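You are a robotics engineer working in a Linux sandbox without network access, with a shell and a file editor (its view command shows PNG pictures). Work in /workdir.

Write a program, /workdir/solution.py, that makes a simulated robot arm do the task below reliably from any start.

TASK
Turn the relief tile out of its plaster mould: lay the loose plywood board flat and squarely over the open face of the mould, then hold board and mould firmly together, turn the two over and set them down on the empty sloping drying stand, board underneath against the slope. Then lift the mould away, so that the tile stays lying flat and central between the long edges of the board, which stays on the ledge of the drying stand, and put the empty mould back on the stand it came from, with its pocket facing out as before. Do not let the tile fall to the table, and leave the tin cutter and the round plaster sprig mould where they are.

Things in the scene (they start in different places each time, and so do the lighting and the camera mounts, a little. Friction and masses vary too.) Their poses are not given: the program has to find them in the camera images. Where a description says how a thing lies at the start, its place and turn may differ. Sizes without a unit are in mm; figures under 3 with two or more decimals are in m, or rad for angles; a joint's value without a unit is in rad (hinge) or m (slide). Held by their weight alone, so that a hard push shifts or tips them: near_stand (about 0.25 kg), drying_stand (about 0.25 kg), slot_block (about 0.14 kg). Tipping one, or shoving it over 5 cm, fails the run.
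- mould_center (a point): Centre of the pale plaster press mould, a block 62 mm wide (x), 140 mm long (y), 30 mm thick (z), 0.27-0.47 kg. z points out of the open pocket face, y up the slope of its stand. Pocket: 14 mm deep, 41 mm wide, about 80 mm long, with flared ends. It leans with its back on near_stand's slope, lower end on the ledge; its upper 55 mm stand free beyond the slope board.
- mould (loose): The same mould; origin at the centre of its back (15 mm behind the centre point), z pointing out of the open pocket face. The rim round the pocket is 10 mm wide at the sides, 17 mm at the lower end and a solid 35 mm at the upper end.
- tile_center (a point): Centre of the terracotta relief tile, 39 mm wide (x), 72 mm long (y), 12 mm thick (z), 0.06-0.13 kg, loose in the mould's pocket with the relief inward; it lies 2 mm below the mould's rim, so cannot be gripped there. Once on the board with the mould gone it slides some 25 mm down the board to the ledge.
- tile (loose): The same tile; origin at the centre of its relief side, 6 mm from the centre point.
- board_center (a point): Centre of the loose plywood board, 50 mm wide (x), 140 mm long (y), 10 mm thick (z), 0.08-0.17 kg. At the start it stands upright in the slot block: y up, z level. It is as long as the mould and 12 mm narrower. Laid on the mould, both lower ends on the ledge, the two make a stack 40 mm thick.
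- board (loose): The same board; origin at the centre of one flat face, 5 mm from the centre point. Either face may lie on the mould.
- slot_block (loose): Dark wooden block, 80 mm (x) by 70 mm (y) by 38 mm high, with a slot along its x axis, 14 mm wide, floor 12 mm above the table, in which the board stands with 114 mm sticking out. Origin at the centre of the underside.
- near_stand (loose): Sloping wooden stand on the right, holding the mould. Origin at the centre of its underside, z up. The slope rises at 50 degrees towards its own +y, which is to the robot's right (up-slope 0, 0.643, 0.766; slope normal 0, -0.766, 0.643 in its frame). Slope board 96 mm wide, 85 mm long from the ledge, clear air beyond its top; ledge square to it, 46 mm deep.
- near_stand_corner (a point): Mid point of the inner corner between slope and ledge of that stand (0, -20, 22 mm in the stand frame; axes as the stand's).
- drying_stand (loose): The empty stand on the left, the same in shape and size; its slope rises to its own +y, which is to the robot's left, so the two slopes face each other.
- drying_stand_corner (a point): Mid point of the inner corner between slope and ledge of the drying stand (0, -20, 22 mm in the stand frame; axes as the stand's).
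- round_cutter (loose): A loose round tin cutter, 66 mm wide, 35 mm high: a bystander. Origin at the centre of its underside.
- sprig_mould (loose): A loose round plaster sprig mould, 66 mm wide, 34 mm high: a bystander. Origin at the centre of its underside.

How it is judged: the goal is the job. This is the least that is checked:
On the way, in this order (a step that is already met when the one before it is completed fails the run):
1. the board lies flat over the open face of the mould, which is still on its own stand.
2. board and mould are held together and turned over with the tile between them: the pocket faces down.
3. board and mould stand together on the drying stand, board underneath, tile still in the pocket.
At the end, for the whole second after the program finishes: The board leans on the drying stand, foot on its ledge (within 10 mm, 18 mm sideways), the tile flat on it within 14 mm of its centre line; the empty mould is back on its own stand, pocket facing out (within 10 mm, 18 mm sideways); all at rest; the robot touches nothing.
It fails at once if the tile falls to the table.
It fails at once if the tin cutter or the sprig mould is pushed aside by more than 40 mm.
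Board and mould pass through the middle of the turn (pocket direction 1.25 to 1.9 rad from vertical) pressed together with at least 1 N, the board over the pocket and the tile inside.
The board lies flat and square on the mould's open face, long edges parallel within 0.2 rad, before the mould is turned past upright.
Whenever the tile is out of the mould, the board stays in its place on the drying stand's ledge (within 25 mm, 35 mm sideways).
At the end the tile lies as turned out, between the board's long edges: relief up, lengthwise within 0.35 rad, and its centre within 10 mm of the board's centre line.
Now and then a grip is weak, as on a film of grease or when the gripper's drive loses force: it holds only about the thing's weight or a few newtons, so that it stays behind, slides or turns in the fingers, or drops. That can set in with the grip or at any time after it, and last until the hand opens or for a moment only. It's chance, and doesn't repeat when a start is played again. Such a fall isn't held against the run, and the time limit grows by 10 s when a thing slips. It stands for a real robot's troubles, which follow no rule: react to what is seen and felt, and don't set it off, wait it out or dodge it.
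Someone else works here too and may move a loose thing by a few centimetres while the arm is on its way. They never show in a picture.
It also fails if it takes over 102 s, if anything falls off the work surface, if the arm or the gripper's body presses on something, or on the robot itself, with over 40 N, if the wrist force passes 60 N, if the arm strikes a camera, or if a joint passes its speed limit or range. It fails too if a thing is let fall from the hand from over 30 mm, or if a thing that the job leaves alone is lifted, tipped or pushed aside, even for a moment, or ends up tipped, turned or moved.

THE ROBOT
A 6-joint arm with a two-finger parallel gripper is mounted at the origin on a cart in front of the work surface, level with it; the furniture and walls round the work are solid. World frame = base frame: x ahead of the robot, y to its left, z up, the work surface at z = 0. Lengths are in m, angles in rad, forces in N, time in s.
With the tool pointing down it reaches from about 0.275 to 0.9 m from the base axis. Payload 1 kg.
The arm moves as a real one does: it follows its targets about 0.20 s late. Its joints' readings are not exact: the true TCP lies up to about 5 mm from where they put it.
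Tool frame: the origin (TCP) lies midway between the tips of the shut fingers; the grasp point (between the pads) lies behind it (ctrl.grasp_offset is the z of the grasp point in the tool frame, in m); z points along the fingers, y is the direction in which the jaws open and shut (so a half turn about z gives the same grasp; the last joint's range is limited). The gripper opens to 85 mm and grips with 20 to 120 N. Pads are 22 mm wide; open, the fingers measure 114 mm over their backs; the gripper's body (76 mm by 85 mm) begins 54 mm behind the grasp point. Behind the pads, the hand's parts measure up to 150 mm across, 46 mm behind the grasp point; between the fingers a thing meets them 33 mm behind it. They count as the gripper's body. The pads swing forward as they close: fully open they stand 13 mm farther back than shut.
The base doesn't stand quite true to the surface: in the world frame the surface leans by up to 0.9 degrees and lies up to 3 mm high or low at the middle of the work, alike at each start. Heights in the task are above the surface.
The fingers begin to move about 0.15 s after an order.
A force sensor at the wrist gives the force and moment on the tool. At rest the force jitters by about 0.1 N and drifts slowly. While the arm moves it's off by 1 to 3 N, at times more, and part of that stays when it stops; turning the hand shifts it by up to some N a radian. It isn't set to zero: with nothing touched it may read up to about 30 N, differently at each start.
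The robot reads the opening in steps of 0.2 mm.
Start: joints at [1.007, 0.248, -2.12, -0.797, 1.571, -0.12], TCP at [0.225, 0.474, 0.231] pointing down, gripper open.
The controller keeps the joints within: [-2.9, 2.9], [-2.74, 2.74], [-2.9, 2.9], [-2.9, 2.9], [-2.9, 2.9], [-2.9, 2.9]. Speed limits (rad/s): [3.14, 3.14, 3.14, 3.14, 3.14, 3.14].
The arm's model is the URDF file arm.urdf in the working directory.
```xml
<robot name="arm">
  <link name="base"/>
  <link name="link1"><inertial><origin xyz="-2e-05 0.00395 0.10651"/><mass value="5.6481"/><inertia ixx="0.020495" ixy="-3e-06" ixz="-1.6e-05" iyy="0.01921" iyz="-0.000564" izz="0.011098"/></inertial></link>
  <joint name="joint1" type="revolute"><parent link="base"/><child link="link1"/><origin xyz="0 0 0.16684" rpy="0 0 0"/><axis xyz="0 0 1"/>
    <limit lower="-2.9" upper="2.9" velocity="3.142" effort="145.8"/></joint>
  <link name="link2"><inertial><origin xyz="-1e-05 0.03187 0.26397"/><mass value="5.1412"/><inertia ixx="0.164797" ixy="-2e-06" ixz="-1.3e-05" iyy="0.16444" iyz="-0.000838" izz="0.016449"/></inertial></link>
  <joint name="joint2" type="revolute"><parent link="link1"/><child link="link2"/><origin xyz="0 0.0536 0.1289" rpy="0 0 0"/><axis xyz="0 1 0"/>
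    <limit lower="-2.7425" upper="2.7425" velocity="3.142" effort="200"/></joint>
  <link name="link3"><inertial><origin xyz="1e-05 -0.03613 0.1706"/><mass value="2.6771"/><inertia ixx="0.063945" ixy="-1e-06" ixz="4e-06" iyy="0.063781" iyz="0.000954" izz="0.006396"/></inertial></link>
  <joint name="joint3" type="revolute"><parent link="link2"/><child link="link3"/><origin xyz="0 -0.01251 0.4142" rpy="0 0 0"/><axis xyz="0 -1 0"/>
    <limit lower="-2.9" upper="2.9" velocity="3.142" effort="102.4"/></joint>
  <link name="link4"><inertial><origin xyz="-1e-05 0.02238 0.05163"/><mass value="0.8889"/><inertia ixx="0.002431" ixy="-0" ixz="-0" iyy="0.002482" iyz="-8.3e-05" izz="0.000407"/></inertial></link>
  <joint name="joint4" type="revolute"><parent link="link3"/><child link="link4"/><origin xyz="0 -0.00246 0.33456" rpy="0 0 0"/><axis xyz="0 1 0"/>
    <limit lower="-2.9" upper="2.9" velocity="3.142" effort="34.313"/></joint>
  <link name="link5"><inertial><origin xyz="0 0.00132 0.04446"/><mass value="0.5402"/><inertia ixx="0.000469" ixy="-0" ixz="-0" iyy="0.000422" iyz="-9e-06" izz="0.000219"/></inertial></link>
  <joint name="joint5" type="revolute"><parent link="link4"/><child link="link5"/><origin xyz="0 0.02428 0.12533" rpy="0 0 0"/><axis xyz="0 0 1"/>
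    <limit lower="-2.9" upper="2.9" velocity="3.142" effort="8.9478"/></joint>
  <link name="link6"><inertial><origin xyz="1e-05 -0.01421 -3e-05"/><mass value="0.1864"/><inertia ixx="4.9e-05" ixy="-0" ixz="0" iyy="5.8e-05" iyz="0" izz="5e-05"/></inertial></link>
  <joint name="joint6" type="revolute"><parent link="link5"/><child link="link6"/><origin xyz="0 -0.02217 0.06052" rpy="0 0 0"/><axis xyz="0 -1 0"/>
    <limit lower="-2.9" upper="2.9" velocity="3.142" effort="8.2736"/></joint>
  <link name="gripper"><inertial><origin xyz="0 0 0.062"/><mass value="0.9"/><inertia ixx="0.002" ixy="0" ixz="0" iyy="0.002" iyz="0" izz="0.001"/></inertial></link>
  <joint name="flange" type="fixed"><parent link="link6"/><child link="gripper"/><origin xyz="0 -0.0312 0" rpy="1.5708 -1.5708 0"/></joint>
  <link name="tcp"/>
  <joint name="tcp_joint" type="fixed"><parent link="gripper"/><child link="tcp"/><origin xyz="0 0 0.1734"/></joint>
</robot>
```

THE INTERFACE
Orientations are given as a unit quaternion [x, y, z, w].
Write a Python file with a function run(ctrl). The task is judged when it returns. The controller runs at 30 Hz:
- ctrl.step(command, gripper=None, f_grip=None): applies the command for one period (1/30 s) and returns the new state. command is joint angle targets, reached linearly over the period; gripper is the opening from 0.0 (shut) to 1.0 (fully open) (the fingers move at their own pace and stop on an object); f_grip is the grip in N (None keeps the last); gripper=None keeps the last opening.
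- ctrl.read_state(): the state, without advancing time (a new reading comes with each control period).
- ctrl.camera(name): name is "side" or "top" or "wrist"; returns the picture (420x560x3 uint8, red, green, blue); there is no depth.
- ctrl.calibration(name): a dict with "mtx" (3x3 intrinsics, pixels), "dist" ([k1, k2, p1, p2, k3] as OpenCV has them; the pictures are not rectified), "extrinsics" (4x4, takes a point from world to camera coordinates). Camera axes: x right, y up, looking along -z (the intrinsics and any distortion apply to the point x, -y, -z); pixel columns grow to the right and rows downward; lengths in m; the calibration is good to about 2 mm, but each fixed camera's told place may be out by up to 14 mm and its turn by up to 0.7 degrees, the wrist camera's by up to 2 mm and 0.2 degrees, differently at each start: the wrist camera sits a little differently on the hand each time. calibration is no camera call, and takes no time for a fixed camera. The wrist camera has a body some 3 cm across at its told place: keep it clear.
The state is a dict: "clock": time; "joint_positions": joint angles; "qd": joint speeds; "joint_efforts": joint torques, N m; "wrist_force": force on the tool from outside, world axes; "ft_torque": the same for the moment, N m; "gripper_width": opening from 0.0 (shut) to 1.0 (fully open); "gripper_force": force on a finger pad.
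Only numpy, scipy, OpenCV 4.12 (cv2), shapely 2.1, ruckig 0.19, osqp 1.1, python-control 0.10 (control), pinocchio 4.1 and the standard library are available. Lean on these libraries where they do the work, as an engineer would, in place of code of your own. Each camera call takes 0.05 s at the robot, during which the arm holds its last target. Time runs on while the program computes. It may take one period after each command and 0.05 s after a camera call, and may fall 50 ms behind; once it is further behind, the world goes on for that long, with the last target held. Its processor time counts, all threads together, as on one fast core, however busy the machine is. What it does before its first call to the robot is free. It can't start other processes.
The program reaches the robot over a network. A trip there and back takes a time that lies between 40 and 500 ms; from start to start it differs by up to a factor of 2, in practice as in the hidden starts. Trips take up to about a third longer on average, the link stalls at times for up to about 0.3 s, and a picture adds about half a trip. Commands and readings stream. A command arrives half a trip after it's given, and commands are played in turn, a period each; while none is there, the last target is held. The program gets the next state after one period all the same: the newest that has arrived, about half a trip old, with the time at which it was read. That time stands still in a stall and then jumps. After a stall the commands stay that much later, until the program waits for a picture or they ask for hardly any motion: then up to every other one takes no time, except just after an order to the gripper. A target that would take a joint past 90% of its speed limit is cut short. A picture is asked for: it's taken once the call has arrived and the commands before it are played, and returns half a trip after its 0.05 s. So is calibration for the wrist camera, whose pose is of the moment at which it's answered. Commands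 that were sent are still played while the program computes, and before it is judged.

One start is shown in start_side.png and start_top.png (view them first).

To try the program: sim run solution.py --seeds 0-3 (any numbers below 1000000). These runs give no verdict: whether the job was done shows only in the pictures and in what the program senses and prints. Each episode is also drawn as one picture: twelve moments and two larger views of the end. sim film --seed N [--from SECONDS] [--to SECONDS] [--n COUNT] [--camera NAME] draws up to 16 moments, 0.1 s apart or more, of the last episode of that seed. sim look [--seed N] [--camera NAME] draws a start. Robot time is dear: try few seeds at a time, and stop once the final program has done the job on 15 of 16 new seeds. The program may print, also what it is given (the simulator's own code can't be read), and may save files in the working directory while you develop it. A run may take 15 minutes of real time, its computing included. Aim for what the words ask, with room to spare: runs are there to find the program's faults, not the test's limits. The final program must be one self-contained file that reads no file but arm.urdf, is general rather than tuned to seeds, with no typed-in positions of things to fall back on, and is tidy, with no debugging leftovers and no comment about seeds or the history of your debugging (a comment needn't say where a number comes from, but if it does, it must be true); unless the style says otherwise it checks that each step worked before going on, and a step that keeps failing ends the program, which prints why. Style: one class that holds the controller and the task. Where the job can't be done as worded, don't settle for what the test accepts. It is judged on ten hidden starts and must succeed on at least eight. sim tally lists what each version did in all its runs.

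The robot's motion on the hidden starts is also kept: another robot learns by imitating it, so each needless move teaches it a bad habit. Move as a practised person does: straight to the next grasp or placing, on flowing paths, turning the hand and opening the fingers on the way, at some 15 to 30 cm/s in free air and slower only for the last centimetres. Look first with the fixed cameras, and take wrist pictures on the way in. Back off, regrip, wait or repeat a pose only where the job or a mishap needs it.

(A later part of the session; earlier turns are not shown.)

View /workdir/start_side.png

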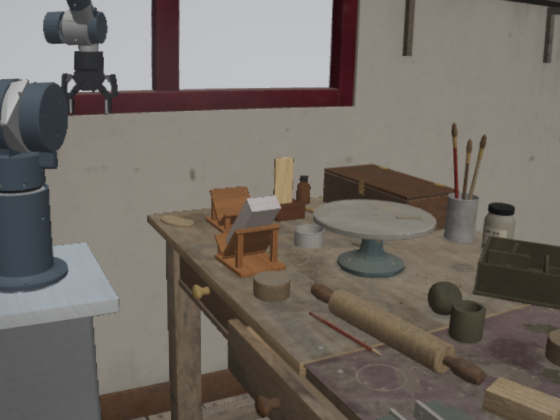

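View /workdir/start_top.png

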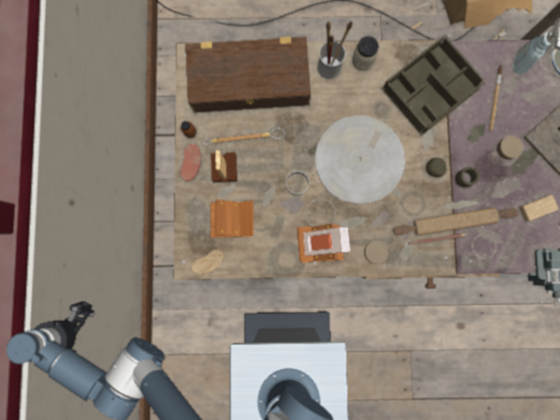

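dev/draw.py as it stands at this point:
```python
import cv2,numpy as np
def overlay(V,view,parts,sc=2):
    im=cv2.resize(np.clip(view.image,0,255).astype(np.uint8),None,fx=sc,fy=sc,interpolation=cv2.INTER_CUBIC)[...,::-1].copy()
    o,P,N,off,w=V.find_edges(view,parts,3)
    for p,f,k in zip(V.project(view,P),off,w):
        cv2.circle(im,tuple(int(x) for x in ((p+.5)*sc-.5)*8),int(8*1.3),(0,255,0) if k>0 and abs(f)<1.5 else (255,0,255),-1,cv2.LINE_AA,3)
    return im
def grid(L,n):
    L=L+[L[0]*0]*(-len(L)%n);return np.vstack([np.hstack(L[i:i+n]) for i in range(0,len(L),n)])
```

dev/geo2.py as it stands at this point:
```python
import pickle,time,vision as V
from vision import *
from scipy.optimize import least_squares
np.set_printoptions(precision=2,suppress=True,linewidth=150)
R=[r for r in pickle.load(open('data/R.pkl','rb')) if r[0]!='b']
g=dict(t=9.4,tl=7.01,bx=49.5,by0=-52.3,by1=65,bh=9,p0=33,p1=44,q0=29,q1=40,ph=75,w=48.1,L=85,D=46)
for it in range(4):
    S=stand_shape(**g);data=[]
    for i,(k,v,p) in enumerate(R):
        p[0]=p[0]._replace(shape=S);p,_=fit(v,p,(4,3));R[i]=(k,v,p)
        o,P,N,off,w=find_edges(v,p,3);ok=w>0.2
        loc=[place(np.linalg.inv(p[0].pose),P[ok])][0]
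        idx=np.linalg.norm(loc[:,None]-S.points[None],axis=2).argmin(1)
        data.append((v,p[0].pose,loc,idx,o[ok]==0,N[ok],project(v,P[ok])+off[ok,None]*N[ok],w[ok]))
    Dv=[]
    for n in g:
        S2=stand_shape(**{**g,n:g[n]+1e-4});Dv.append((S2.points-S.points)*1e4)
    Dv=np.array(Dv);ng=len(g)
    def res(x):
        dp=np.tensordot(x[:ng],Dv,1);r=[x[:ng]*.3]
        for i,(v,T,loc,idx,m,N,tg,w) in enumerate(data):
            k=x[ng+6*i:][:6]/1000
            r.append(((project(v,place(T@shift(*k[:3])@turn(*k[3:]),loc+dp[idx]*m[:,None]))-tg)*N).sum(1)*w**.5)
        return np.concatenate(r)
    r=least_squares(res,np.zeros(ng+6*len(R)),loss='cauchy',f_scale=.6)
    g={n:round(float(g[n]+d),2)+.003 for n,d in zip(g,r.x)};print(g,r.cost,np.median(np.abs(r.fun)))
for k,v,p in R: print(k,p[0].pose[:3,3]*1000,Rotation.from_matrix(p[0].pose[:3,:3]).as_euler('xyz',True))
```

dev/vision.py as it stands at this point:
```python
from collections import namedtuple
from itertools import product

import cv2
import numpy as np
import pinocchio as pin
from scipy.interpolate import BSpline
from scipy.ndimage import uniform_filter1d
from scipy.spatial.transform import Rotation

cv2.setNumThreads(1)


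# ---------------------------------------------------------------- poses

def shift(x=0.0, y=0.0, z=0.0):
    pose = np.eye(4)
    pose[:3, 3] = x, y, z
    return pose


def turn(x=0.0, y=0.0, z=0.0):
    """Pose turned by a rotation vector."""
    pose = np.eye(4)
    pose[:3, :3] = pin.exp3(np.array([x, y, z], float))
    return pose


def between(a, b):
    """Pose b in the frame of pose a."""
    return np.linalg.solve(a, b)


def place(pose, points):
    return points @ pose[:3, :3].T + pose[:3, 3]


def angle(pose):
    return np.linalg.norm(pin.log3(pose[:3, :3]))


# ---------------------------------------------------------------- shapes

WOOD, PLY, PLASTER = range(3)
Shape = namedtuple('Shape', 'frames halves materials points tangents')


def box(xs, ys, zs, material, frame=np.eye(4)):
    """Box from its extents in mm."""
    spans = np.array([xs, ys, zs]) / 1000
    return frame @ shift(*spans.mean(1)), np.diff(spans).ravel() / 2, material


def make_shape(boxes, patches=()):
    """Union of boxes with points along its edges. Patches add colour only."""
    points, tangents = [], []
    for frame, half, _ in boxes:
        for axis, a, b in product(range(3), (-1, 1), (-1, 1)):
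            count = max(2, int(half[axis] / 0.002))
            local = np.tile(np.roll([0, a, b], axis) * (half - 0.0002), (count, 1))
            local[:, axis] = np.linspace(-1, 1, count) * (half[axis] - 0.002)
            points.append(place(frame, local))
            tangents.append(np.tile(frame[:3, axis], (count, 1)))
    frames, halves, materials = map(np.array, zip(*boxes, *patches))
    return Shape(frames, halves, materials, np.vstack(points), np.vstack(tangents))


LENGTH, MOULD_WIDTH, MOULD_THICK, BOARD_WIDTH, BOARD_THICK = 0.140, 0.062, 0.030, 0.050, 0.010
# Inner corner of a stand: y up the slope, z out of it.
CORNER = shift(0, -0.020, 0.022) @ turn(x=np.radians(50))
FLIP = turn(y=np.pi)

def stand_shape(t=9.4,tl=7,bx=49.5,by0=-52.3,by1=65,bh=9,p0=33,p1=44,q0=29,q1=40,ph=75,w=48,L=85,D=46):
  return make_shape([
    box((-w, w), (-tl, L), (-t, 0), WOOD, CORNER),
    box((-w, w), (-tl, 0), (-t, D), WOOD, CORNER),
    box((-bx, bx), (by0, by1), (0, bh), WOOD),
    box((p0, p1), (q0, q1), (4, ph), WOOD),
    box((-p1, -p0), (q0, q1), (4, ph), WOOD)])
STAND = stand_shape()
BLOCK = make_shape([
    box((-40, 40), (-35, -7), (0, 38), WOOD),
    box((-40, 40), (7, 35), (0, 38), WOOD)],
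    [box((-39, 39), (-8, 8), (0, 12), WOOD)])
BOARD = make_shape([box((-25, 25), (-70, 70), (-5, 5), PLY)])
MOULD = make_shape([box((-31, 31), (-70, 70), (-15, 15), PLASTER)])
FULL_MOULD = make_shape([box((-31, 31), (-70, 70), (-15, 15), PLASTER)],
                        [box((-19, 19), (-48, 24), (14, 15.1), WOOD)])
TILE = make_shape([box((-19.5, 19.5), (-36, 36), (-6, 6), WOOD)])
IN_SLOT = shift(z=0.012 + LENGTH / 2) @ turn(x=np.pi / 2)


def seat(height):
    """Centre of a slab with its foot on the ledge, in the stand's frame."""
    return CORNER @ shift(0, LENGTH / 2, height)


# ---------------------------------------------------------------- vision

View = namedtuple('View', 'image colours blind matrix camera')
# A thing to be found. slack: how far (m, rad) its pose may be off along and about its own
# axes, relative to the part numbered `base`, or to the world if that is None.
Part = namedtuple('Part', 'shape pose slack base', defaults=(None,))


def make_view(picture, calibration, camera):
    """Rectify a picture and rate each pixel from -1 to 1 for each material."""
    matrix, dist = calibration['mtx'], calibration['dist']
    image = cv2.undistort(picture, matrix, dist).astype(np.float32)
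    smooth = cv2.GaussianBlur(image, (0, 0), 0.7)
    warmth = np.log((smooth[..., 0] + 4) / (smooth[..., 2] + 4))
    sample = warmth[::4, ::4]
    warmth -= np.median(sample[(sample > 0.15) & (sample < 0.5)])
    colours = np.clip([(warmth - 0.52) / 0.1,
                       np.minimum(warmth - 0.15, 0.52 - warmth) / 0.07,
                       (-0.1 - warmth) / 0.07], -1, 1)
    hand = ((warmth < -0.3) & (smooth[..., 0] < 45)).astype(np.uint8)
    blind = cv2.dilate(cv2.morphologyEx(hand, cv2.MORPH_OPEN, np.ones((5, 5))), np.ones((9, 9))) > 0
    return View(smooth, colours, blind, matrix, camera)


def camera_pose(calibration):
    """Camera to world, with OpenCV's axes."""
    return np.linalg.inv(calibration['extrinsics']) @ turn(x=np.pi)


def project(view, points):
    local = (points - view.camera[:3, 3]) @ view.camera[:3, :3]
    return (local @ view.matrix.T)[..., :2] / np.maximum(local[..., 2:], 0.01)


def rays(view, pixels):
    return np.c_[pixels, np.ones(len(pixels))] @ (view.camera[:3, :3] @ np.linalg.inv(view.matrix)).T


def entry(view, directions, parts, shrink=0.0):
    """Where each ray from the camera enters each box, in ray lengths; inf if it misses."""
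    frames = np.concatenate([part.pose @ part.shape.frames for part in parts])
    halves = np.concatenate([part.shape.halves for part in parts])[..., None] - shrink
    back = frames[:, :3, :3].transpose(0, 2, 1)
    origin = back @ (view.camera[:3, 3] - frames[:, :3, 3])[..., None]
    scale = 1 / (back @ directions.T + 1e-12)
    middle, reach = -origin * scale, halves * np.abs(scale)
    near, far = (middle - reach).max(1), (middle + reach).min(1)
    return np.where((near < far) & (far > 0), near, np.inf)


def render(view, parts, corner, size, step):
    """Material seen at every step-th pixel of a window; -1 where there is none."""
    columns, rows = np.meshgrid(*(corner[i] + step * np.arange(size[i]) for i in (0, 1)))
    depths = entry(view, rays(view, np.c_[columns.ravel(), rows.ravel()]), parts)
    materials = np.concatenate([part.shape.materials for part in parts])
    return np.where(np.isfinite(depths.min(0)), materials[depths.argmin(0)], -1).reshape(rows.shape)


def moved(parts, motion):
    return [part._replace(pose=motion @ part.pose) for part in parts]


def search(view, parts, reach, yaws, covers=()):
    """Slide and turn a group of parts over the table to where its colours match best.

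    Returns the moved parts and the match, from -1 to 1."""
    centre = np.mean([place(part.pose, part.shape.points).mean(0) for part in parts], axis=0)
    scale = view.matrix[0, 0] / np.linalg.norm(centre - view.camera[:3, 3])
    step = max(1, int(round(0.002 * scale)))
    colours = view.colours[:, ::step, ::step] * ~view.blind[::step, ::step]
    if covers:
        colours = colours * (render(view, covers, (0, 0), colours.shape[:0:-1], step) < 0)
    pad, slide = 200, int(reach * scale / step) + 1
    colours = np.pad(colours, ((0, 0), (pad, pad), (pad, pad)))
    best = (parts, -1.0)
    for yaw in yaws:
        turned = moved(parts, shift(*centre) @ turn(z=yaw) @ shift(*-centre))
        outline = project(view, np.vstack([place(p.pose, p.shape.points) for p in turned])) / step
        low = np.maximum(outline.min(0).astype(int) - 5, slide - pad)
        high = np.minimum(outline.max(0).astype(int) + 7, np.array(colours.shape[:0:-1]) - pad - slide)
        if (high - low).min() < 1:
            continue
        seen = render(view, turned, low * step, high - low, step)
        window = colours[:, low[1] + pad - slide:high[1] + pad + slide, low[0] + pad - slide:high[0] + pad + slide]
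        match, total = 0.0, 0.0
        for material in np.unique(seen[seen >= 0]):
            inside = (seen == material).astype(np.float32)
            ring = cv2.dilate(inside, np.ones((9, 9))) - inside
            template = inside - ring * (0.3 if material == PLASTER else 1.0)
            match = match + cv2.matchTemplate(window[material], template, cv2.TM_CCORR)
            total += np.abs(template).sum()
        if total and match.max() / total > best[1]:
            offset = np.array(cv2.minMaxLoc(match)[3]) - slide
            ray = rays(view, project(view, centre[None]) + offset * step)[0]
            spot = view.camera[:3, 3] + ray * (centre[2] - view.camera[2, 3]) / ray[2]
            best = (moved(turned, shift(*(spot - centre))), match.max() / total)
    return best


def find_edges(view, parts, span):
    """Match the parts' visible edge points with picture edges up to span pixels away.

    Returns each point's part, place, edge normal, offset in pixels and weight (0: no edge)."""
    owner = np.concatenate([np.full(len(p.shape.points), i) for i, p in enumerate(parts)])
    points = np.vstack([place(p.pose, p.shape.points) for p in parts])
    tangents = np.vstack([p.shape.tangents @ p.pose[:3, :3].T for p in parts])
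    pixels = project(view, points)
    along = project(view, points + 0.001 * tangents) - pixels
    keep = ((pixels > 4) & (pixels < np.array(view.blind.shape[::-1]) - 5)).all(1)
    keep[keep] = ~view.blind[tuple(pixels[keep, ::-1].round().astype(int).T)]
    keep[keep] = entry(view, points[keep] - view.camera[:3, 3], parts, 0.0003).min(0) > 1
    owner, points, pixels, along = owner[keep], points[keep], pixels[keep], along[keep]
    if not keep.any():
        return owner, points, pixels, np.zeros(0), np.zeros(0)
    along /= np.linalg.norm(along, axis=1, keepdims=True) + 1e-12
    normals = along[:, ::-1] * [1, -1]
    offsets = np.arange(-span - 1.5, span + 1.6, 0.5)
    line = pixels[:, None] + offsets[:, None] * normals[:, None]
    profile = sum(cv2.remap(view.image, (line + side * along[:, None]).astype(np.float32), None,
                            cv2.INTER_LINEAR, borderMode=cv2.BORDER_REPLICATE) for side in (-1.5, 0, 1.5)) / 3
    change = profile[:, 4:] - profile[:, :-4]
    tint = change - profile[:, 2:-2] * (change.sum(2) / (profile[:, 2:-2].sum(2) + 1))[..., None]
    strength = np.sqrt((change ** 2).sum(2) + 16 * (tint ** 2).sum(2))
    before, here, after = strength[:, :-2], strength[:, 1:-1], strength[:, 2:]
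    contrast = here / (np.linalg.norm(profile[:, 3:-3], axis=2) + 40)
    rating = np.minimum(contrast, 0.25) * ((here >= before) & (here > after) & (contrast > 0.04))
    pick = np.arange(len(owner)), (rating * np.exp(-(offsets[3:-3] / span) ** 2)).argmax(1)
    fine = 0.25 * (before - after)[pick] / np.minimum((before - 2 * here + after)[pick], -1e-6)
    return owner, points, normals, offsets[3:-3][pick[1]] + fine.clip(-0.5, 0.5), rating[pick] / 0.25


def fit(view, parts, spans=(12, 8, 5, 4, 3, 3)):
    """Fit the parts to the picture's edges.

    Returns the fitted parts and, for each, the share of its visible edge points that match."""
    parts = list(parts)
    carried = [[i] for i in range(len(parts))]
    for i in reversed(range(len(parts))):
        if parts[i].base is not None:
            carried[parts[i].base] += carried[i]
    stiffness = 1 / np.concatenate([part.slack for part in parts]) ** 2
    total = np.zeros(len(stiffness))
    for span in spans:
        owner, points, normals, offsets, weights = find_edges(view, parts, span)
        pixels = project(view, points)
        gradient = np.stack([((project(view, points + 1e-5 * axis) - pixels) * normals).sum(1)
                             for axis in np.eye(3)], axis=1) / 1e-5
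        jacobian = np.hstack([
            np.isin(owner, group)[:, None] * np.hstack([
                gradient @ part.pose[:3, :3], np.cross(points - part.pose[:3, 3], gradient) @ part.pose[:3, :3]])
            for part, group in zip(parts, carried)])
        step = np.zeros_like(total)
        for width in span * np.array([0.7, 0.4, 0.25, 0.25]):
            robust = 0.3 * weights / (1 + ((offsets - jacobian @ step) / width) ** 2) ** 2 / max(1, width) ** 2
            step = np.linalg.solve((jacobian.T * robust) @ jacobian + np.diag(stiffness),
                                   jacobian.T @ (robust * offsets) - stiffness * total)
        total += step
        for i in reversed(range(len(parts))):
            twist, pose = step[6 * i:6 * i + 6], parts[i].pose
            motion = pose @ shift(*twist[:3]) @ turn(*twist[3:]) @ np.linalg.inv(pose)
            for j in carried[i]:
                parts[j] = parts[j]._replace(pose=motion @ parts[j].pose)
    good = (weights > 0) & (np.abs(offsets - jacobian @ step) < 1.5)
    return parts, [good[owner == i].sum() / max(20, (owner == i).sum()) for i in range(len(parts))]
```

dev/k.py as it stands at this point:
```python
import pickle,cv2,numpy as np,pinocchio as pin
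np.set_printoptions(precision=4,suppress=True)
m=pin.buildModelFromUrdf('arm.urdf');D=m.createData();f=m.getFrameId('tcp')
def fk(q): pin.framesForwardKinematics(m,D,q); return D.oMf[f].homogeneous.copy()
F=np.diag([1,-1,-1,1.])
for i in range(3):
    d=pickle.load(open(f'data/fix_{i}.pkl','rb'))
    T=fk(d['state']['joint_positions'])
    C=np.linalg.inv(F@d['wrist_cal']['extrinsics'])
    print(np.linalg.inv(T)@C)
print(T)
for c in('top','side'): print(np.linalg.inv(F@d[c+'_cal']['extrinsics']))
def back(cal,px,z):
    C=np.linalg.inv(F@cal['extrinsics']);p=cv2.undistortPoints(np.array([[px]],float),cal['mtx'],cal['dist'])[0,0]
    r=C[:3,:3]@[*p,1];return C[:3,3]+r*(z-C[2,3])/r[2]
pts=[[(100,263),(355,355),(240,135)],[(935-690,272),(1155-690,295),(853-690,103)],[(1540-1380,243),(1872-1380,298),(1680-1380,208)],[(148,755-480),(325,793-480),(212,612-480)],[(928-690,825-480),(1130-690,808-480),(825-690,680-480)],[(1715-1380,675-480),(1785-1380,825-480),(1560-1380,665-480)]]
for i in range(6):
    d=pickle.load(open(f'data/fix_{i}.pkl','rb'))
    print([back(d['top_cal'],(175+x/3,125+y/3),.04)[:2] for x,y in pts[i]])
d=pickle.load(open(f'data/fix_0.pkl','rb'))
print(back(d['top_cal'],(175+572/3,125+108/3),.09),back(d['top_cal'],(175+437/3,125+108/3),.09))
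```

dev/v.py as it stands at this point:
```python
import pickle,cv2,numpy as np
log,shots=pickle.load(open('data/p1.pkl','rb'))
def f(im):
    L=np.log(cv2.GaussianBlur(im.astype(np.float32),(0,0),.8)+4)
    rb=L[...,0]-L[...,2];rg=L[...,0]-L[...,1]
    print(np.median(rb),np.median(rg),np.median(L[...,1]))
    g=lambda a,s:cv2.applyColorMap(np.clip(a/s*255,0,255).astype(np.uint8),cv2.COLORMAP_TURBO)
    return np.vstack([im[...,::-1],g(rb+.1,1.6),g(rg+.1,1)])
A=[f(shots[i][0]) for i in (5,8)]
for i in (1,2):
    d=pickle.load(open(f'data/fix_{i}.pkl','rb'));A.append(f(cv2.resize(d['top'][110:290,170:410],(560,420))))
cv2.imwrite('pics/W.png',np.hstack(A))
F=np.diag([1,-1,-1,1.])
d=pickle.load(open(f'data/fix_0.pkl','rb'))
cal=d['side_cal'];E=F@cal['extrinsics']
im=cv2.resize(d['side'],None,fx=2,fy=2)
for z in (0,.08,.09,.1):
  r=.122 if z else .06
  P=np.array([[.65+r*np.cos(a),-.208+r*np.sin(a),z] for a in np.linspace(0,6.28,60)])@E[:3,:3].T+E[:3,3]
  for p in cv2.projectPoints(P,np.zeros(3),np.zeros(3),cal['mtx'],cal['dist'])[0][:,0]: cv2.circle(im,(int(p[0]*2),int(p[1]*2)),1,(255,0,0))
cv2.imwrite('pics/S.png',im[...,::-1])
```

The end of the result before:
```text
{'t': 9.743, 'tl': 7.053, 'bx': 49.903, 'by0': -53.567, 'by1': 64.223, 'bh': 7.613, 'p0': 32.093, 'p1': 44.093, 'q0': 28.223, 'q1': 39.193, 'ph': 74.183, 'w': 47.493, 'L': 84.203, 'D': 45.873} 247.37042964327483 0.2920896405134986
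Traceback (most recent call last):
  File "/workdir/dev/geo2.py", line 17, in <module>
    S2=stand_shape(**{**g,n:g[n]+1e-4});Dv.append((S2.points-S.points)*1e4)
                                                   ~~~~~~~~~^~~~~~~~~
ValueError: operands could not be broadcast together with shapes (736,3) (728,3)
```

```bash
cd /workdir; sed -i 's/+.003 for n,d/+.003+(.002 if n=="p1" else 0) for n,d/' dev/geo2.py; OMP_NUM_THREADS=1 python dev/geo2.py
```

```text
{'t': 9.743, 'tl': 7.053, 'bx': 49.903, 'by0': -53.567, 'by1': 64.223, 'bh': 7.613, 'p0': 32.093, 'p1': 44.095000000000006, 'q0': 28.223, 'q1': 39.193, 'ph': 74.183, 'w': 47.493, 'L': 84.203, 'D': 45.873} 247.37042964327483 0.2920896405134986
{'t': 9.693, 'tl': 7.113, 'bx': 49.923, 'by0': -53.807, 'by1': 64.103, 'bh': 7.523, 'p0': 32.043, 'p1': 44.155, 'q0': 28.063, 'q1': 38.923, 'ph': 73.903, 'w': 47.473, 'L': 84.063, 'D': 45.923} 241.35167457465744 0.28069966784787287
{'t': 9.653, 'tl': 7.163, 'bx': 49.933, 'by0': -53.927, 'by1': 64.033, 'bh': 7.513, 'p0': 32.063, 'p1': 44.165, 'q0': 27.953, 'q1': 38.853, 'ph': 73.893, 'w': 47.463, 'L': 84.023, 'D': 45.983} 239.25749693465687 0.27862591589608854
{'t': 9.613, 'tl': 7.223, 'bx': 49.933, 'by0': -54.007, 'by1': 63.983, 'bh': 7.503, 'p0': 32.073, 'p1': 44.165, 'q0': 27.893, 'q1': 38.803, 'ph': 73.853, 'w': 47.473, 'L': 83.973, 'D': 46.023} 237.69475200517488 0.2784545742231621
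d [514.95 222.87   3.94] [ 0.95 -0.4   4.26]
d [513.74 223.58   3.79] [ 0.57 -0.95  4.65]
d [517.2  223.83   4.01] [ 0.72 -0.95  4.52]
d [514.33 226.15   3.14] [ 0.27 -0.95  4.64]
n [432.91  -9.71   2.91] [ -0.14   0.7  169.3 ]
n [432.62 -11.04   1.64] [ -0.29   0.42 169.2 ]
n [428.78 -10.49   0.64] [ -0.43  -0.02 169.24]
```

```bash
cd /workdir; python - <<'E'
s=open('dev/vision.py').read()
a=s.index('def stand_shape');b=s.index('BLOCK = ')
s=s[:a]+'''STAND = make_shape([
    box((-48, 48), (-8, 85), (-10, 0), WOOD, CORNER),
    box((-48, 48), (-8, 0), (-10, 46), WOOD, CORNER),
    box((-50, 50), (-55, 65), (0, 8), WOOD),
    box((32, 44), (28, 40), (4, 74), WOOD),
    box((-44, -32), (28, 40), (4, 74), WOOD)])
'''+s[b:]
s=s.replace('(half - 0.0002)','(half - ROUNDING)').replace('parts, 0.0003)','parts, 1.3 * ROUNDING)').replace("Shape = namedtuple","ROUNDING = 0.0004  # a rounded edge shows this far inside the sharp one\nShape = namedtuple")
open('dev/vision.py','w').write(s)
E
cat > dev/task.py <<'E'


# ---------------------------------------------------------------- the task

ON_TABLE = np.array([0.03, 0.03, 0.004, 0.015, 0.015, 0.3])
LEVEL = np.array([0.03, 0.03, 1e-4, 1e-4, 1e-4, 0.3])
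SEATED = np.array([0.01, 0.0005, 0.0005, 0.003, 0.003, 0.04])
SLOTTED = np.array([0.01, 0.0005, 0.002, 0.03, 0.02, 0.03])
IN_HAND = np.array([0.003, 0.005, 0.004, 0.05, 0.02, 0.02])

PERIOD = 1 / 30
SPEED, CREEP, ACCELERATION, SPIN = 0.28, 0.035, 0.7, 1.6
HAND_DOWN = turn(x=np.pi)
HOVER = 0.07
GAP = 0.0012


def grasp(depth, height=0.0, roll=0.0):
    """Tool pose in a slab's frame: down its length from the top, jaws across its width, camera at its back."""
    return shift(0, LENGTH / 2 - depth, height) @ turn(x=np.pi / 2) @ turn(z=roll - np.pi / 2)


def raised(pose, height):
    return shift(z=height) @ pose


class TileTurner:
    def __init__(self, ctrl):
        self.ctrl = ctrl
        self.model = pin.buildModelFromUrdf('arm.urdf')
        self.data = self.model.createData()
        self.tcp = self.model.getFrameId('tcp')
        self.state = ctrl.read_state()
        self.q = np.array(self.state['joint_positions'])
        self.pose = self.forward(self.q)
        self.hand_eye = None

    def forward(self, q):
        pin.framesForwardKinematics(self.model, self.data, q)
        return self.data.oMf[self.tcp].homogeneous.copy()

    def inverse(self, pose, q):
        for _ in range(40):
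            now = self.forward(q)
            error = np.r_[pose[:3, 3] - now[:3, 3], pin.log3(pose[:3, :3] @ now[:3, :3].T)]
            if np.linalg.norm(error) < 1e-5:
                return q
            jacobian = pin.computeFrameJacobian(self.model, self.data, q, self.tcp, pin.LOCAL_WORLD_ALIGNED)
            change = np.linalg.solve(jacobian, error)
            q = q + change * min(1, 0.3 / np.abs(change).max())
        raise RuntimeError('a pose is out of reach')

    def step(self, opening=None, force=None):
        self.state = self.ctrl.step(self.q, opening, force)

    def hold(self, seconds):
        for _ in range(round(seconds / PERIOD)):
            self.step()

    def plan(self, poses, tip, slow_start, slow_end):
        tools = [self.pose] + poses
        tips = np.array([pose @ tip for pose in tools])
        quats = Rotation.from_matrix([HAND_DOWN[:3, :3] @ pose[:3, :3] for pose in tools]).as_quat(canonical=True)
        degree = min(2, len(poses))
        knots = np.r_[np.zeros(degree), np.linspace(0, 1, len(tools) - degree + 1), np.ones(degree)]
        spline = BSpline(knots, np.c_[tips[:, :3, 3], quats], degree)

        def sample(u):
            values = spline(u)
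            result = np.tile(np.eye(4), (len(u), 1, 1))
            result[:, :3, :3] = HAND_DOWN[:3, :3] @ Rotation.from_quat(values[:, 3:]).as_matrix()
            result[:, :3, 3] = values[:, :3] - result[:, :3, :3] @ tip[:3, 3]
            return result

        u = np.linspace(0, 1, 200)
        path = sample(u)
        turns = Rotation.from_matrix(path[:, :3, :3])
        moves = np.c_[np.diff(path[:, :3, 3], axis=0), (turns[1:] * turns[:-1].inv()).as_rotvec() * SPEED / SPIN]
        lengths = np.linalg.norm(moves, axis=1) + 1e-9
        run = np.r_[0, np.cumsum(lengths)]
        bend = np.linalg.norm(np.diff(moves / lengths[:, None], axis=0), axis=1) / lengths[1:]
        limit = np.r_[0, np.minimum(SPEED, np.sqrt(ACCELERATION / (bend + 1e-6))), 0]
        limit = np.where((run < slow_start) | (run[-1] - run < slow_end), np.minimum(limit, CREEP), limit)
        speed = np.sqrt((limit ** 2 + 2 * ACCELERATION * np.abs(run[:, None] - run)).min(1))
        times = np.r_[0, np.cumsum(2 * lengths / (speed[1:] + speed[:-1]))]
        ticks = np.arange(-PERIOD, times[-1] + 3 * PERIOD, PERIOD)
        return sample(np.interp(uniform_filter1d(np.interp(ticks, times, run), 5, mode='nearest'), run, u))

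    def move(self, poses, tip=np.eye(4), slow_start=0.0, slow_end=0.0):
        for pose in self.plan(poses, tip, slow_start, slow_end):
            self.q, self.pose = self.inverse(pose, self.q), pose
            self.step()

    def settle(self):
        self.hold(0.2)
        for _ in range(30):
            if np.abs(self.state['joint_positions'] - self.q).max() < 0.03:
                break
            self.step()

    def look(self):
        self.settle()
        picture = self.ctrl.camera('wrist')
        self.state = self.ctrl.read_state()
        return make_view(picture, self.wrist, self.forward(self.state['joint_positions']) @ self.hand_eye)

    def look_from(self, name):
        calibration = self.ctrl.calibration(name)
        return make_view(self.ctrl.camera(name), calibration, camera_pose(calibration))

    def locate(self, view, parts, held=(), reach=0.06):
        parts, match = search(view, parts, reach, np.linspace(-0.3, 0.3, 5), held)
        parts, match = search(view, parts, 0.02, (-0.1, 0, 0.1), held)
        parts, match = search(view, parts, 0.01, (-0.04, 0, 0.04), held)
        held = [p if p.base is None else p._replace(base=p.base + len(parts)) for p in held]
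        return fit(view, parts + held)

    def grip(self, force):
        self.step(0.0, force)
        for i in range(60):
            self.step()
            if self.state['gripper_force'] > 0.5 * force:
                break
        self.hold(0.1)
        print('grip', i, self.state['gripper_width'] * 85, self.state['gripper_force'])

    def release(self):
        self.hold(0.15)
        self.step(1.0)
        self.hold(0.3)

    def survey(self):
        self.wrist = self.ctrl.calibration('wrist')
        self.hand_eye = between(self.pose, camera_pose(self.wrist))
        view = self.look_from('top')
        self.near, self.dry, self.block = survey(view)

    def run(self):
        self.survey()
        board_grasp = grasp(0.034, 0.008)
        goal = self.block @ IN_SLOT @ board_grasp
        hover = raised(goal, 0.09)
        self.move([raised(hover, 0.03) @ turn(z=0.0), hover][1:])
        view = self.look()
        parts, m = search(view, [Part(BLOCK, self.block, ON_TABLE), Part(BOARD, self.block @ IN_SLOT, SLOTTED, 0)], 0.06, np.linspace(-0.3, 0.3, 5))
        block = parts[0]
        parts, m = max((search(view, [block, Part(BOARD, block.pose @ shift(x) @ IN_SLOT, SLOTTED, 0)], 0.025, (-0.08, 0, 0.08))
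                        for x in (-0.012, -0.004, 0.004, 0.012)), key=lambda r: r[1])
        (block, board), q = fit(view, parts)
        goal = board.pose @ board_grasp
        self.move([raised(goal, 0.06), raised(goal, 0.03), goal], slow_end=0.005)
        self.grip(50)

        in_hand = np.linalg.inv(board_grasp)
        foot = in_hand @ shift(y=-LENGTH / 2)
        self.move([raised(self.pose, 0.03), raised(self.pose, 0.12), raised(self.near @ seat(0.035) @ board_grasp, HOVER)], foot, slow_start=0.004)
        view = self.look()
        (near, mould, board), q = self.locate(view, [Part(STAND, self.near, ON_TABLE), Part(FULL_MOULD, self.near @ seat(0.015), SEATED, 0)], [Part(BOARD, self.pose @ in_hand, IN_HAND)])
        in_hand = between(self.pose, board.pose)
        print('in hand', in_hand.round(4))
        goal = mould.pose @ shift(0, GAP, 0.02 + GAP) @ np.linalg.inv(in_hand)
        self.move([raised(goal, 0.03), goal], slow_end=0.008)
        self.release()

        mould_pose = self.pose @ in_hand @ shift(0, -GAP, -0.02 - GAP)
        self.move([mould_pose @ grasp(0.040, 0.005, r) for r in (0, -np.pi / 4, -np.pi / 2)])
        view = self.look()
        near = mould_pose @ between(mould.pose, near.pose)
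        (near, mould, board), q = self.locate(view, [Part(STAND, near, ON_TABLE), Part(MOULD, mould_pose, SEATED, 0), Part(BOARD, mould_pose @ shift(z=0.02), SEATED, 1)])
        print('board on mould', between(mould.pose, board.pose).round(4), between(mould.pose, self.pose).round(4))
        self.near = near.pose
        self.move([mould.pose @ grasp(0.045, 0.005, -np.pi / 2)])
        self.grip(80)

        in_hand = np.linalg.inv(grasp(0.045, 0.005, -np.pi / 2))
        foot = in_hand @ shift(0, -LENGTH / 2, 0.005)
        hover = raised(self.dry @ seat(0.025) @ FLIP @ np.linalg.inv(in_hand), HOVER)
        self.move([raised(self.pose, 0.02), raised(self.pose, 0.1), hover], foot, slow_start=0.004)
        view = self.look()
        (dry, mould, board), q = self.locate(view, [Part(STAND, self.dry, ON_TABLE)], [Part(MOULD, self.pose @ in_hand, IN_HAND), Part(BOARD, self.pose @ in_hand @ shift(z=0.02), SEATED, 0)])
        in_hand = between(self.pose, mould.pose)
        print('in hand', in_hand.round(4))
        goal = dry.pose @ seat(0.025 + GAP) @ shift(y=GAP) @ FLIP @ np.linalg.inv(in_hand)
        self.move([raised(goal, 0.03), goal], slow_end=0.008)
        self.release()

        mould_pose = dry.pose @ seat(0.025) @ FLIP
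        self.move([mould_pose @ grasp(0.043, 0.005, -np.pi / 4), mould_pose @ grasp(0.043, 0.0, 0)])
        view = self.look()
        (dry, board, mould), q = self.locate(view, [dry, Part(BOARD, mould_pose @ shift(z=0.02), SEATED, 0), Part(MOULD, mould_pose, SEATED, 0)])
        print('board on mould', between(mould.pose, board.pose).round(4), between(mould.pose, self.pose).round(4))
        self.dry = dry.pose
        self.move([mould.pose @ grasp(0.045)])
        self.grip(80)

        in_hand = np.linalg.inv(grasp(0.045))
        foot = in_hand @ shift(0, -LENGTH / 2, 0)
        hover = raised(self.near @ seat(0.015) @ np.linalg.inv(in_hand), HOVER)
        off = [mould.pose @ shift(0, y, -z) @ grasp(0.045) for y, z in ((0.0015, 0.008), (0.003, 0.03))]
        self.move(off + [raised(off[1], 0.07), hover], foot, slow_start=0.014)
        view = self.look()
        (near, mould), q = self.locate(view, [Part(STAND, self.near, ON_TABLE)], [Part(MOULD, self.pose @ in_hand, IN_HAND)])
        in_hand = between(self.pose, mould.pose)
        print('in hand', in_hand.round(4))
        goal = near.pose @ seat(0.015 + GAP) @ shift(y=GAP) @ np.linalg.inv(in_hand)
        self.move([raised(goal, 0.03), goal], slow_end=0.008)
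        self.release()
        self.move([self.pose @ shift(z=-0.07)])
        view = self.look()
        self.locate(view, [near, Part(MOULD, near.pose @ seat(0.015), SEATED, 0)])
        self.look_from('top')
        self.look_from('side')


def survey(view):
    middle = shift(0.52, 0.0)
    found = []
    for group, yaws in (
            (lambda T: [Part(STAND, T, LEVEL), Part(FULL_MOULD, T @ seat(0.015), SEATED, 0)], np.pi + np.linspace(-0.45, 0.45, 7)),
            (lambda T: [Part(STAND, T, LEVEL)], np.linspace(-0.45, 0.45, 7)),
            (lambda T: [Part(BLOCK, T, LEVEL), Part(BOARD, T @ IN_SLOT, SLOTTED, 0)], np.linspace(-1.5, 1.5, 16))):
        parts, m = search(view, group(middle), 0.33, yaws, found and sum(found, []))
        parts, m = search(view, parts, 0.02, np.linspace(-0.2, 0.2, 9), found and sum(found, []))
        parts, q = fit(view, parts, (2, 2))
        print('survey', round(m, 2), np.round(q, 2), parts[0].pose[:3, 3].round(3), round(np.arctan2(parts[0].pose[1, 0], parts[0].pose[0, 0]), 2))
        found.append(parts)
    return [p[0].pose for p in found]


def run(ctrl):
    TileTurner(ctrl).run()
E
cat dev/vision.py dev/task.py > solution.py
cat > dev/t2.py <<'E'
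import sys;sys.path.insert(0,'.')
import pickle,time,solution as V
from solution import *
np.set_printoptions(precision=3,suppress=True,linewidth=150)
for i in range(6):
    d=pickle.load(open(f'data/fix_{i}.pkl','rb'));t=time.time()
    survey(make_view(d['top'],d['top_cal'],camera_pose(d['top_cal'])));print(time.time()-t)
class C:
    def read_state(s): return d['state']
t=TileTurner(C())
for x in(.4,.45,.55):
  for y in(0,.15,.27):
    print(x,y,[np.round(t.inverse(shift(x,y)@turn(z=a)@seat(.025)@FLIP@grasp(.045,0,r),np.array([.5,.6,-1.6,-.2,1.1,q6]))[5],2) for a in(-.3,0,.3) for r,q6 in((0,2),)])
print(shift()@turn(z=np.pi)@seat(.015)@grasp(.04,0,-np.pi/2),turn(z=np.pi)@seat(.015)@grasp(.04,0,0),IN_SLOT@grasp(.04))
E
OMP_NUM_THREADS=1 python dev/t2.py
```

```text
survey 0.56 [0.89 0.83] [ 0.436 -0.005  0.   ] 2.96
survey 0.87 [0.76] [ 0.522  0.228 -0.   ] 0.08
survey 0.47 [0.62 0.37] [0.645 0.105 0.   ] 1.06
1.1541483402252197
survey 0.46 [0.99 1.  ] [ 0.443 -0.109  0.   ] -3.12
survey 0.88 [0.86] [ 0.472  0.085 -0.   ] 0.17
survey 0.45 [0.44 0.36] [ 0.637  0.166 -0.   ] 1.07
0.7018566131591797
survey 0.63 [0.8  0.99] [ 0.468 -0.141  0.   ] 3.0
survey 0.86 [0.79] [ 0.531  0.167 -0.   ] -0.2
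survey 0.65 [0.84 0.9 ] [ 0.56   0.033 -0.   ] -0.1
0.8215885162353516
survey 0.57 [0.98 0.8 ] [ 0.449  0.005 -0.   ] -3.1
survey 0.85 [0.85] [ 0.487  0.167 -0.   ] -0.19
survey 0.72 [0.91 0.87] [ 0.624  0.105 -0.   ] 0.7
0.6921830177307129
survey 0.49 [0.97 1.  ] [ 0.453 -0.095  0.   ] 2.98
survey 0.84 [0.92] [ 0.444  0.083 -0.   ] -0.15
survey 0.7 [0.85 0.8 ] [ 0.588  0.179 -0.   ] 0.3
0.6941092014312744
survey 0.44 [0.97 0.98] [ 0.427 -0.066  0.   ] 3.02
survey 0.85 [0.8] [ 0.572 -0.009 -0.   ] -0.2
survey 0.47 [0.62 0.35] [0.588 0.146 0.   ] 1.28
0.717893123626709
0.4 0 [np.float64(2.2), np.float64(1.89), np.float64(1.52)]
0.4 0.15 [np.float64(2.49), np.float64(2.24), np.float64(1.94)]
0.4 0.27 [np.float64(2.65), np.float64(2.43), np.float64(2.16)]
0.45 0 [np.float64(2.18), np.float64(1.86), np.float64(1.48)]
0.45 0.15 [np.float64(2.45), np.float64(2.19), np.float64(1.87)]
0.45 0.27 [np.float64(2.61), np.float64(2.37), np.float64(2.09)]
0.55 0 [np.float64(2.14), np.float64(1.81), np.float64(1.43)]
0.55 0.15 [np.float64(2.39), np.float64(2.1), np.float64(1.76)]
0.55 0.27 [np.float64(2.54), np.float64(2.28), np.float64(1.97)]
[[ 1.    -0.     0.    -0.   ]
 [-0.    -0.766  0.643 -0.033]
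 [-0.    -0.643 -0.766  0.108]
 [ 0.     0.     0.     1.   ]] [[-0.    -1.     0.    -0.   ]
 [-0.766  0.     0.643 -0.033]
 [-0.643  0.    -0.766  0.108]
 [ 0.     0.     0.     1.   ]] [[ 0.     1.     0.     0.   ]
 [ 1.    -0.    -0.     0.   ]
 [-0.     0.    -1.     0.112]
 [ 0.     0.     0.     1.   ]]
```

```bash
cd /workdir; python - <<'E'
s=open('dev/vision.py').read()
s=s.replace("def search(view, parts, reach, yaws, covers=()):","def search(view, parts, reach, yaws, covers=(), cell=0.002):").replace("round(0.002 * scale)","round(cell * scale)")
open('dev/vision.py','w').write(s)
s=open('dev/task.py').read()
s=s.replace("np.linspace(-1.5, 1.5, 16))):","np.pi + np.linspace(-1.5, 1.5, 16))):")
s=s.replace('''        parts, m = search(view, group(middle), 0.33, yaws, found and sum(found, []))
        parts, m = search(view, parts, 0.02, np.linspace(-0.2, 0.2, 9), found and sum(found, []))
''','''        parts, m = search(view, group(middle), 0.33, yaws[1::2], sum(found, []), 0.006)
        parts, m = search(view, group(shift(*parts[0].pose[:3, 3])), 0.02, yaws)
        parts, m = search(view, parts, 0.01, np.linspace(-0.1, 0.1, 5))
''')
open('dev/task.py','w').write(s)
E
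cat dev/vision.py dev/task.py > solution.py;OMP_NUM_THREADS=1 python dev/t2.py | head -24
```

```text
survey 0.56 [0.89 0.84] [ 0.436 -0.005  0.   ] 2.96
survey 0.87 [0.76] [ 0.522  0.228 -0.   ] 0.08
survey 0.3 [0.46 0.23] [0.624 0.064 0.   ] 2.68
0.40337038040161133
survey 0.47 [0.99 1.  ] [ 0.442 -0.109  0.   ] -3.12
survey 0.87 [0.86] [ 0.472  0.085 -0.   ] 0.17
survey 0.28 [0.29 0.17] [0.647 0.119 0.   ] -2.4
0.2878255844116211
survey 0.63 [0.8  0.99] [ 0.468 -0.141  0.   ] 3.0
survey 0.86 [0.79] [ 0.531  0.167 -0.   ] -0.2
survey 0.65 [0.84 0.9 ] [ 0.56   0.033 -0.   ] 3.04
0.23058605194091797
survey 0.58 [0.97 0.8 ] [ 0.449  0.005 -0.   ] -3.1
survey 0.85 [0.85] [ 0.487  0.167 -0.   ] -0.19
survey 0.72 [0.91 0.87] [ 0.624  0.105 -0.   ] -2.45
0.225935697555542
survey 0.49 [0.97 1.  ] [ 0.453 -0.095  0.   ] 2.98
survey 0.84 [0.92] [ 0.444  0.083 -0.   ] -0.15
survey 0.7 [0.85 0.8 ] [ 0.588  0.179 -0.   ] -2.85
0.21985816955566406
survey 0.44 [0.98 1.  ] [ 0.427 -0.065  0.   ] 3.01
survey 0.85 [0.8] [ 0.572 -0.009 -0.   ] -0.19
survey 0.6 [0.7  0.84] [0.587 0.145 0.   ] 2.73
0.21648907661437988
```

```bash
cd /workdir; sed -i 's/group(shift(\*parts\[0\].pose\[:3, 3\])), 0.02, yaws)/group(shift(*parts[0].pose[:3, 3])), 0.07, yaws, sum(found, []))/' dev/task.py
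cat dev/vision.py dev/task.py > solution.py;OMP_NUM_THREADS=1 python dev/t2.py | head -24 | sed -n '3~4p;4~4p'
cat > dev/rec.py <<'E'
"""Development wrapper: runs solution.py and records states, pictures and fits."""
import sys,pickle,traceback,time,os
sys.path[:0]=['/workdir','/workdir/dev']
import numpy as np, solution as S
np.set_printoptions(precision=4,suppress=True,linewidth=160)
def run(ctrl):
    log=[];fits=[];shots=[];ev=[]
    class P:
        grasp_offset=ctrl.grasp_offset
        def read_state(s): return ctrl.read_state()
        def calibration(s,n): return ctrl.calibration(n)
        def camera(s,n):
            im=ctrl.camera(n);shots.append((n,im,len(log),ctrl.read_state()));return im
        def step(s,q,gripper=None,f_grip=None):
            st=ctrl.step(q,gripper,f_grip);log.append((np.array(q),gripper,f_grip,st));return st
    f0=S.fit
    def fit(view,parts,*a,**k):
        r=f0(view,parts,*a,**k)
        pk=lambda ps:[(next(n for n,v in vars(S).items() if v is p.shape),p.pose,p.slack,p.base) for p in ps]
        fits.append((len(shots)-1,view.camera,pk(parts),pk(r[0]),r[1]))
        if len(shots)>1: print('  fit t=%.1f'%ctrl.read_state()['clock'],[x[0] for x in pk(parts)],np.round(r[1],2),(r[0][0].pose[:3,3]*1000).round(1))
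        return r
    S.fit=fit
    cal={n:ctrl.calibration(n) for n in('top','side')}
    try: S.run(P())
    except Exception: traceback.print_exc(file=sys.stdout)
    finally:
        S.fit=f0
        name='data/r_%d.pkl'%(int(abs(cal['top']['extrinsics'][2,3])*1e6))
        pickle.dump((log,fits,shots,cal),open(name,'wb'));print(name)
E
cat > dev/show.py <<'E'
import sys;sys.path.insert(0,'.')
import pickle,solution as V
from solution import *
from draw import *
log,fits,shots,cal=pickle.load(open(sys.argv[1],'rb'))
cal['wrist']=pickle.load(open('data/fix_0.pkl','rb'))['wrist_cal']
L=[]
for i,(n,im,k,st) in enumerate(shots):
    F=[f for f in fits if f[0]==i]
    if F:
        v=make_view(im,cal[n],F[0][1]);ps=[Part(getattr(V,a),b,c,d) for f in (F if n=='top' else F[-1:]) for a,b,c,d in f[3]]
        o=overlay(V,v,ps,1.2) if n=='wrist' else overlay(V,v,ps,2.4)[250:754,350:1022]
    else: o=cv2.resize(im,None,fx=1.2,fy=1.2)[...,::-1].copy()
    cv2.putText(o,'%d t=%.1f'%(i,st['clock']),(5,20),0,.7,(255,255,255),2);L.append(o)
if len(sys.argv)>2: L=L[int(sys.argv[2]):int(sys.argv[3])]
cv2.imwrite('pics/W.png',grid(L,3 if len(L)<13 else 4))
E
sim run dev/rec.py --seeds 0
```

```text
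survey 0.59 [0.66 0.78] [0.645 0.105 0.   ] 2.5
1.138134241104126
survey 0.64 [0.85 0.95] [ 0.632  0.163 -0.   ] 2.59
0.5643031597137451
survey 0.65 [0.84 0.9 ] [ 0.56   0.033 -0.   ] 3.04
0.5509295463562012
survey 0.72 [0.91 0.87] [ 0.624  0.105 -0.   ] -2.45
0.9084789752960205
survey 0.7 [0.85 0.8 ] [ 0.588  0.179 -0.   ] -2.85
0.5788803100585938
survey 0.6 [0.7  0.84] [0.587 0.145 0.   ] 2.73
0.5880298614501953
seed 0: ran (31.2 s, 0.57 s of it while the program computed)
  peaks (forces smoothed over 0.04 s; joint_speed as a share of its limit): {'wrist_N': 6.78, 'joint_speed': 0.51}
  printed:
    survey 0.56 [0.89 0.84] [ 0.436 -0.005  0.   ] 2.96
    survey 0.87 [0.76] [ 0.522  0.228 -0.   ] 0.08
    survey 0.59 [0.69 0.78] [0.644 0.105 0.   ] 2.5
      fit t=5.0 ['BLOCK', 'BOARD'] [0.98 0.83] [636.9  99.8   1.8]
    grip 18 48.742622950819666 51.89917802810669
      fit t=9.6 ['STAND', 'FULL_MOULD', 'BOARD'] [0.87 0.74 0.93] [428.3  -8.3   3.7]
    in hand [[-0.006   0.0267 -0.9996  0.0072]
     [ 1.      0.0006 -0.006   0.0011]
     [ 0.0004 -0.9996 -0.0267  0.0378]
     [ 0.      0.      0.      1.    ]]
      fit t=13.4 ['STAND', 'MOULD', 'BOARD'] [0.77 0.86 0.94] [429.3 -10.2   0.5]
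    board on mould [[ 1.     -0.0044  0.0001 -0.0014]
     [ 0.0044  1.      0.0002 -0.    ]
     [-0.0001 -0.0002  1.      0.0204]
     [ 0.      0.      0.      1.    ]] [[-1.      0.0012  0.0045  0.0014]
     [-0.0045 -0.0021 -1.      0.0315]
     [-0.0012 -1.      0.0021  0.0082]
     [ 0.      0.      0.      1.    ]]
    grip 19 38.930796252927394 80.96850156784058
      fit t=17.8 ['STAND', 'MOULD', 'BOARD'] [0.82 0.71 0.9 ] [516.  222.8   4.6]
    in hand [[-0.9999  0.0116 -0.0004 -0.0017]
     [ 0.0004  0.0013 -1.      0.0061]
     [-0.0116 -0.9999 -0.0013  0.0245]
     [ 0.      0.      0.      1.    ]]
      fit t=21.4 ['STAND', 'BOARD', 'MOULD'] [0.73 0.   0.95] [514.9 223.3   3. ]
    board on mould [[ 1.      0.0066  0.0003  0.0023]
     [-0.0066  1.     -0.0004 -0.0001]
     [-0.0003  0.0004  1.      0.0198]
     [ 0.      0.      0.      1.    ]] [[ 0.0005  1.     -0.0005  0.0009]
     [-0.0046 -0.0005 -1.      0.0275]
     [-1.      0.0005  0.0046 -0.0022]
     [ 0.      0.      0.      1.    ]]
    grip 17 60.928278688524586 87.97274887561798
      fit t=26.0 ['STAND', 'MOULD'] [0.89 0.99] [427.6  -8.3   2.6]
    in hand [[-0.0003  0.0011 -1.     -0.0018]
     [ 1.      0.0028 -0.0003  0.0017]
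     [ 0.0028 -1.     -0.0011  0.0243]
     [ 0.      0.      0.      1.    ]]
      fit t=29.1 ['STAND', 'MOULD'] [0.86 0.77] [428.1  -9.1   2.8]
    data/r_1331520.pkl
seed 0 drawn, picture: /workdir/pics/film_8_0.png
1 run
```

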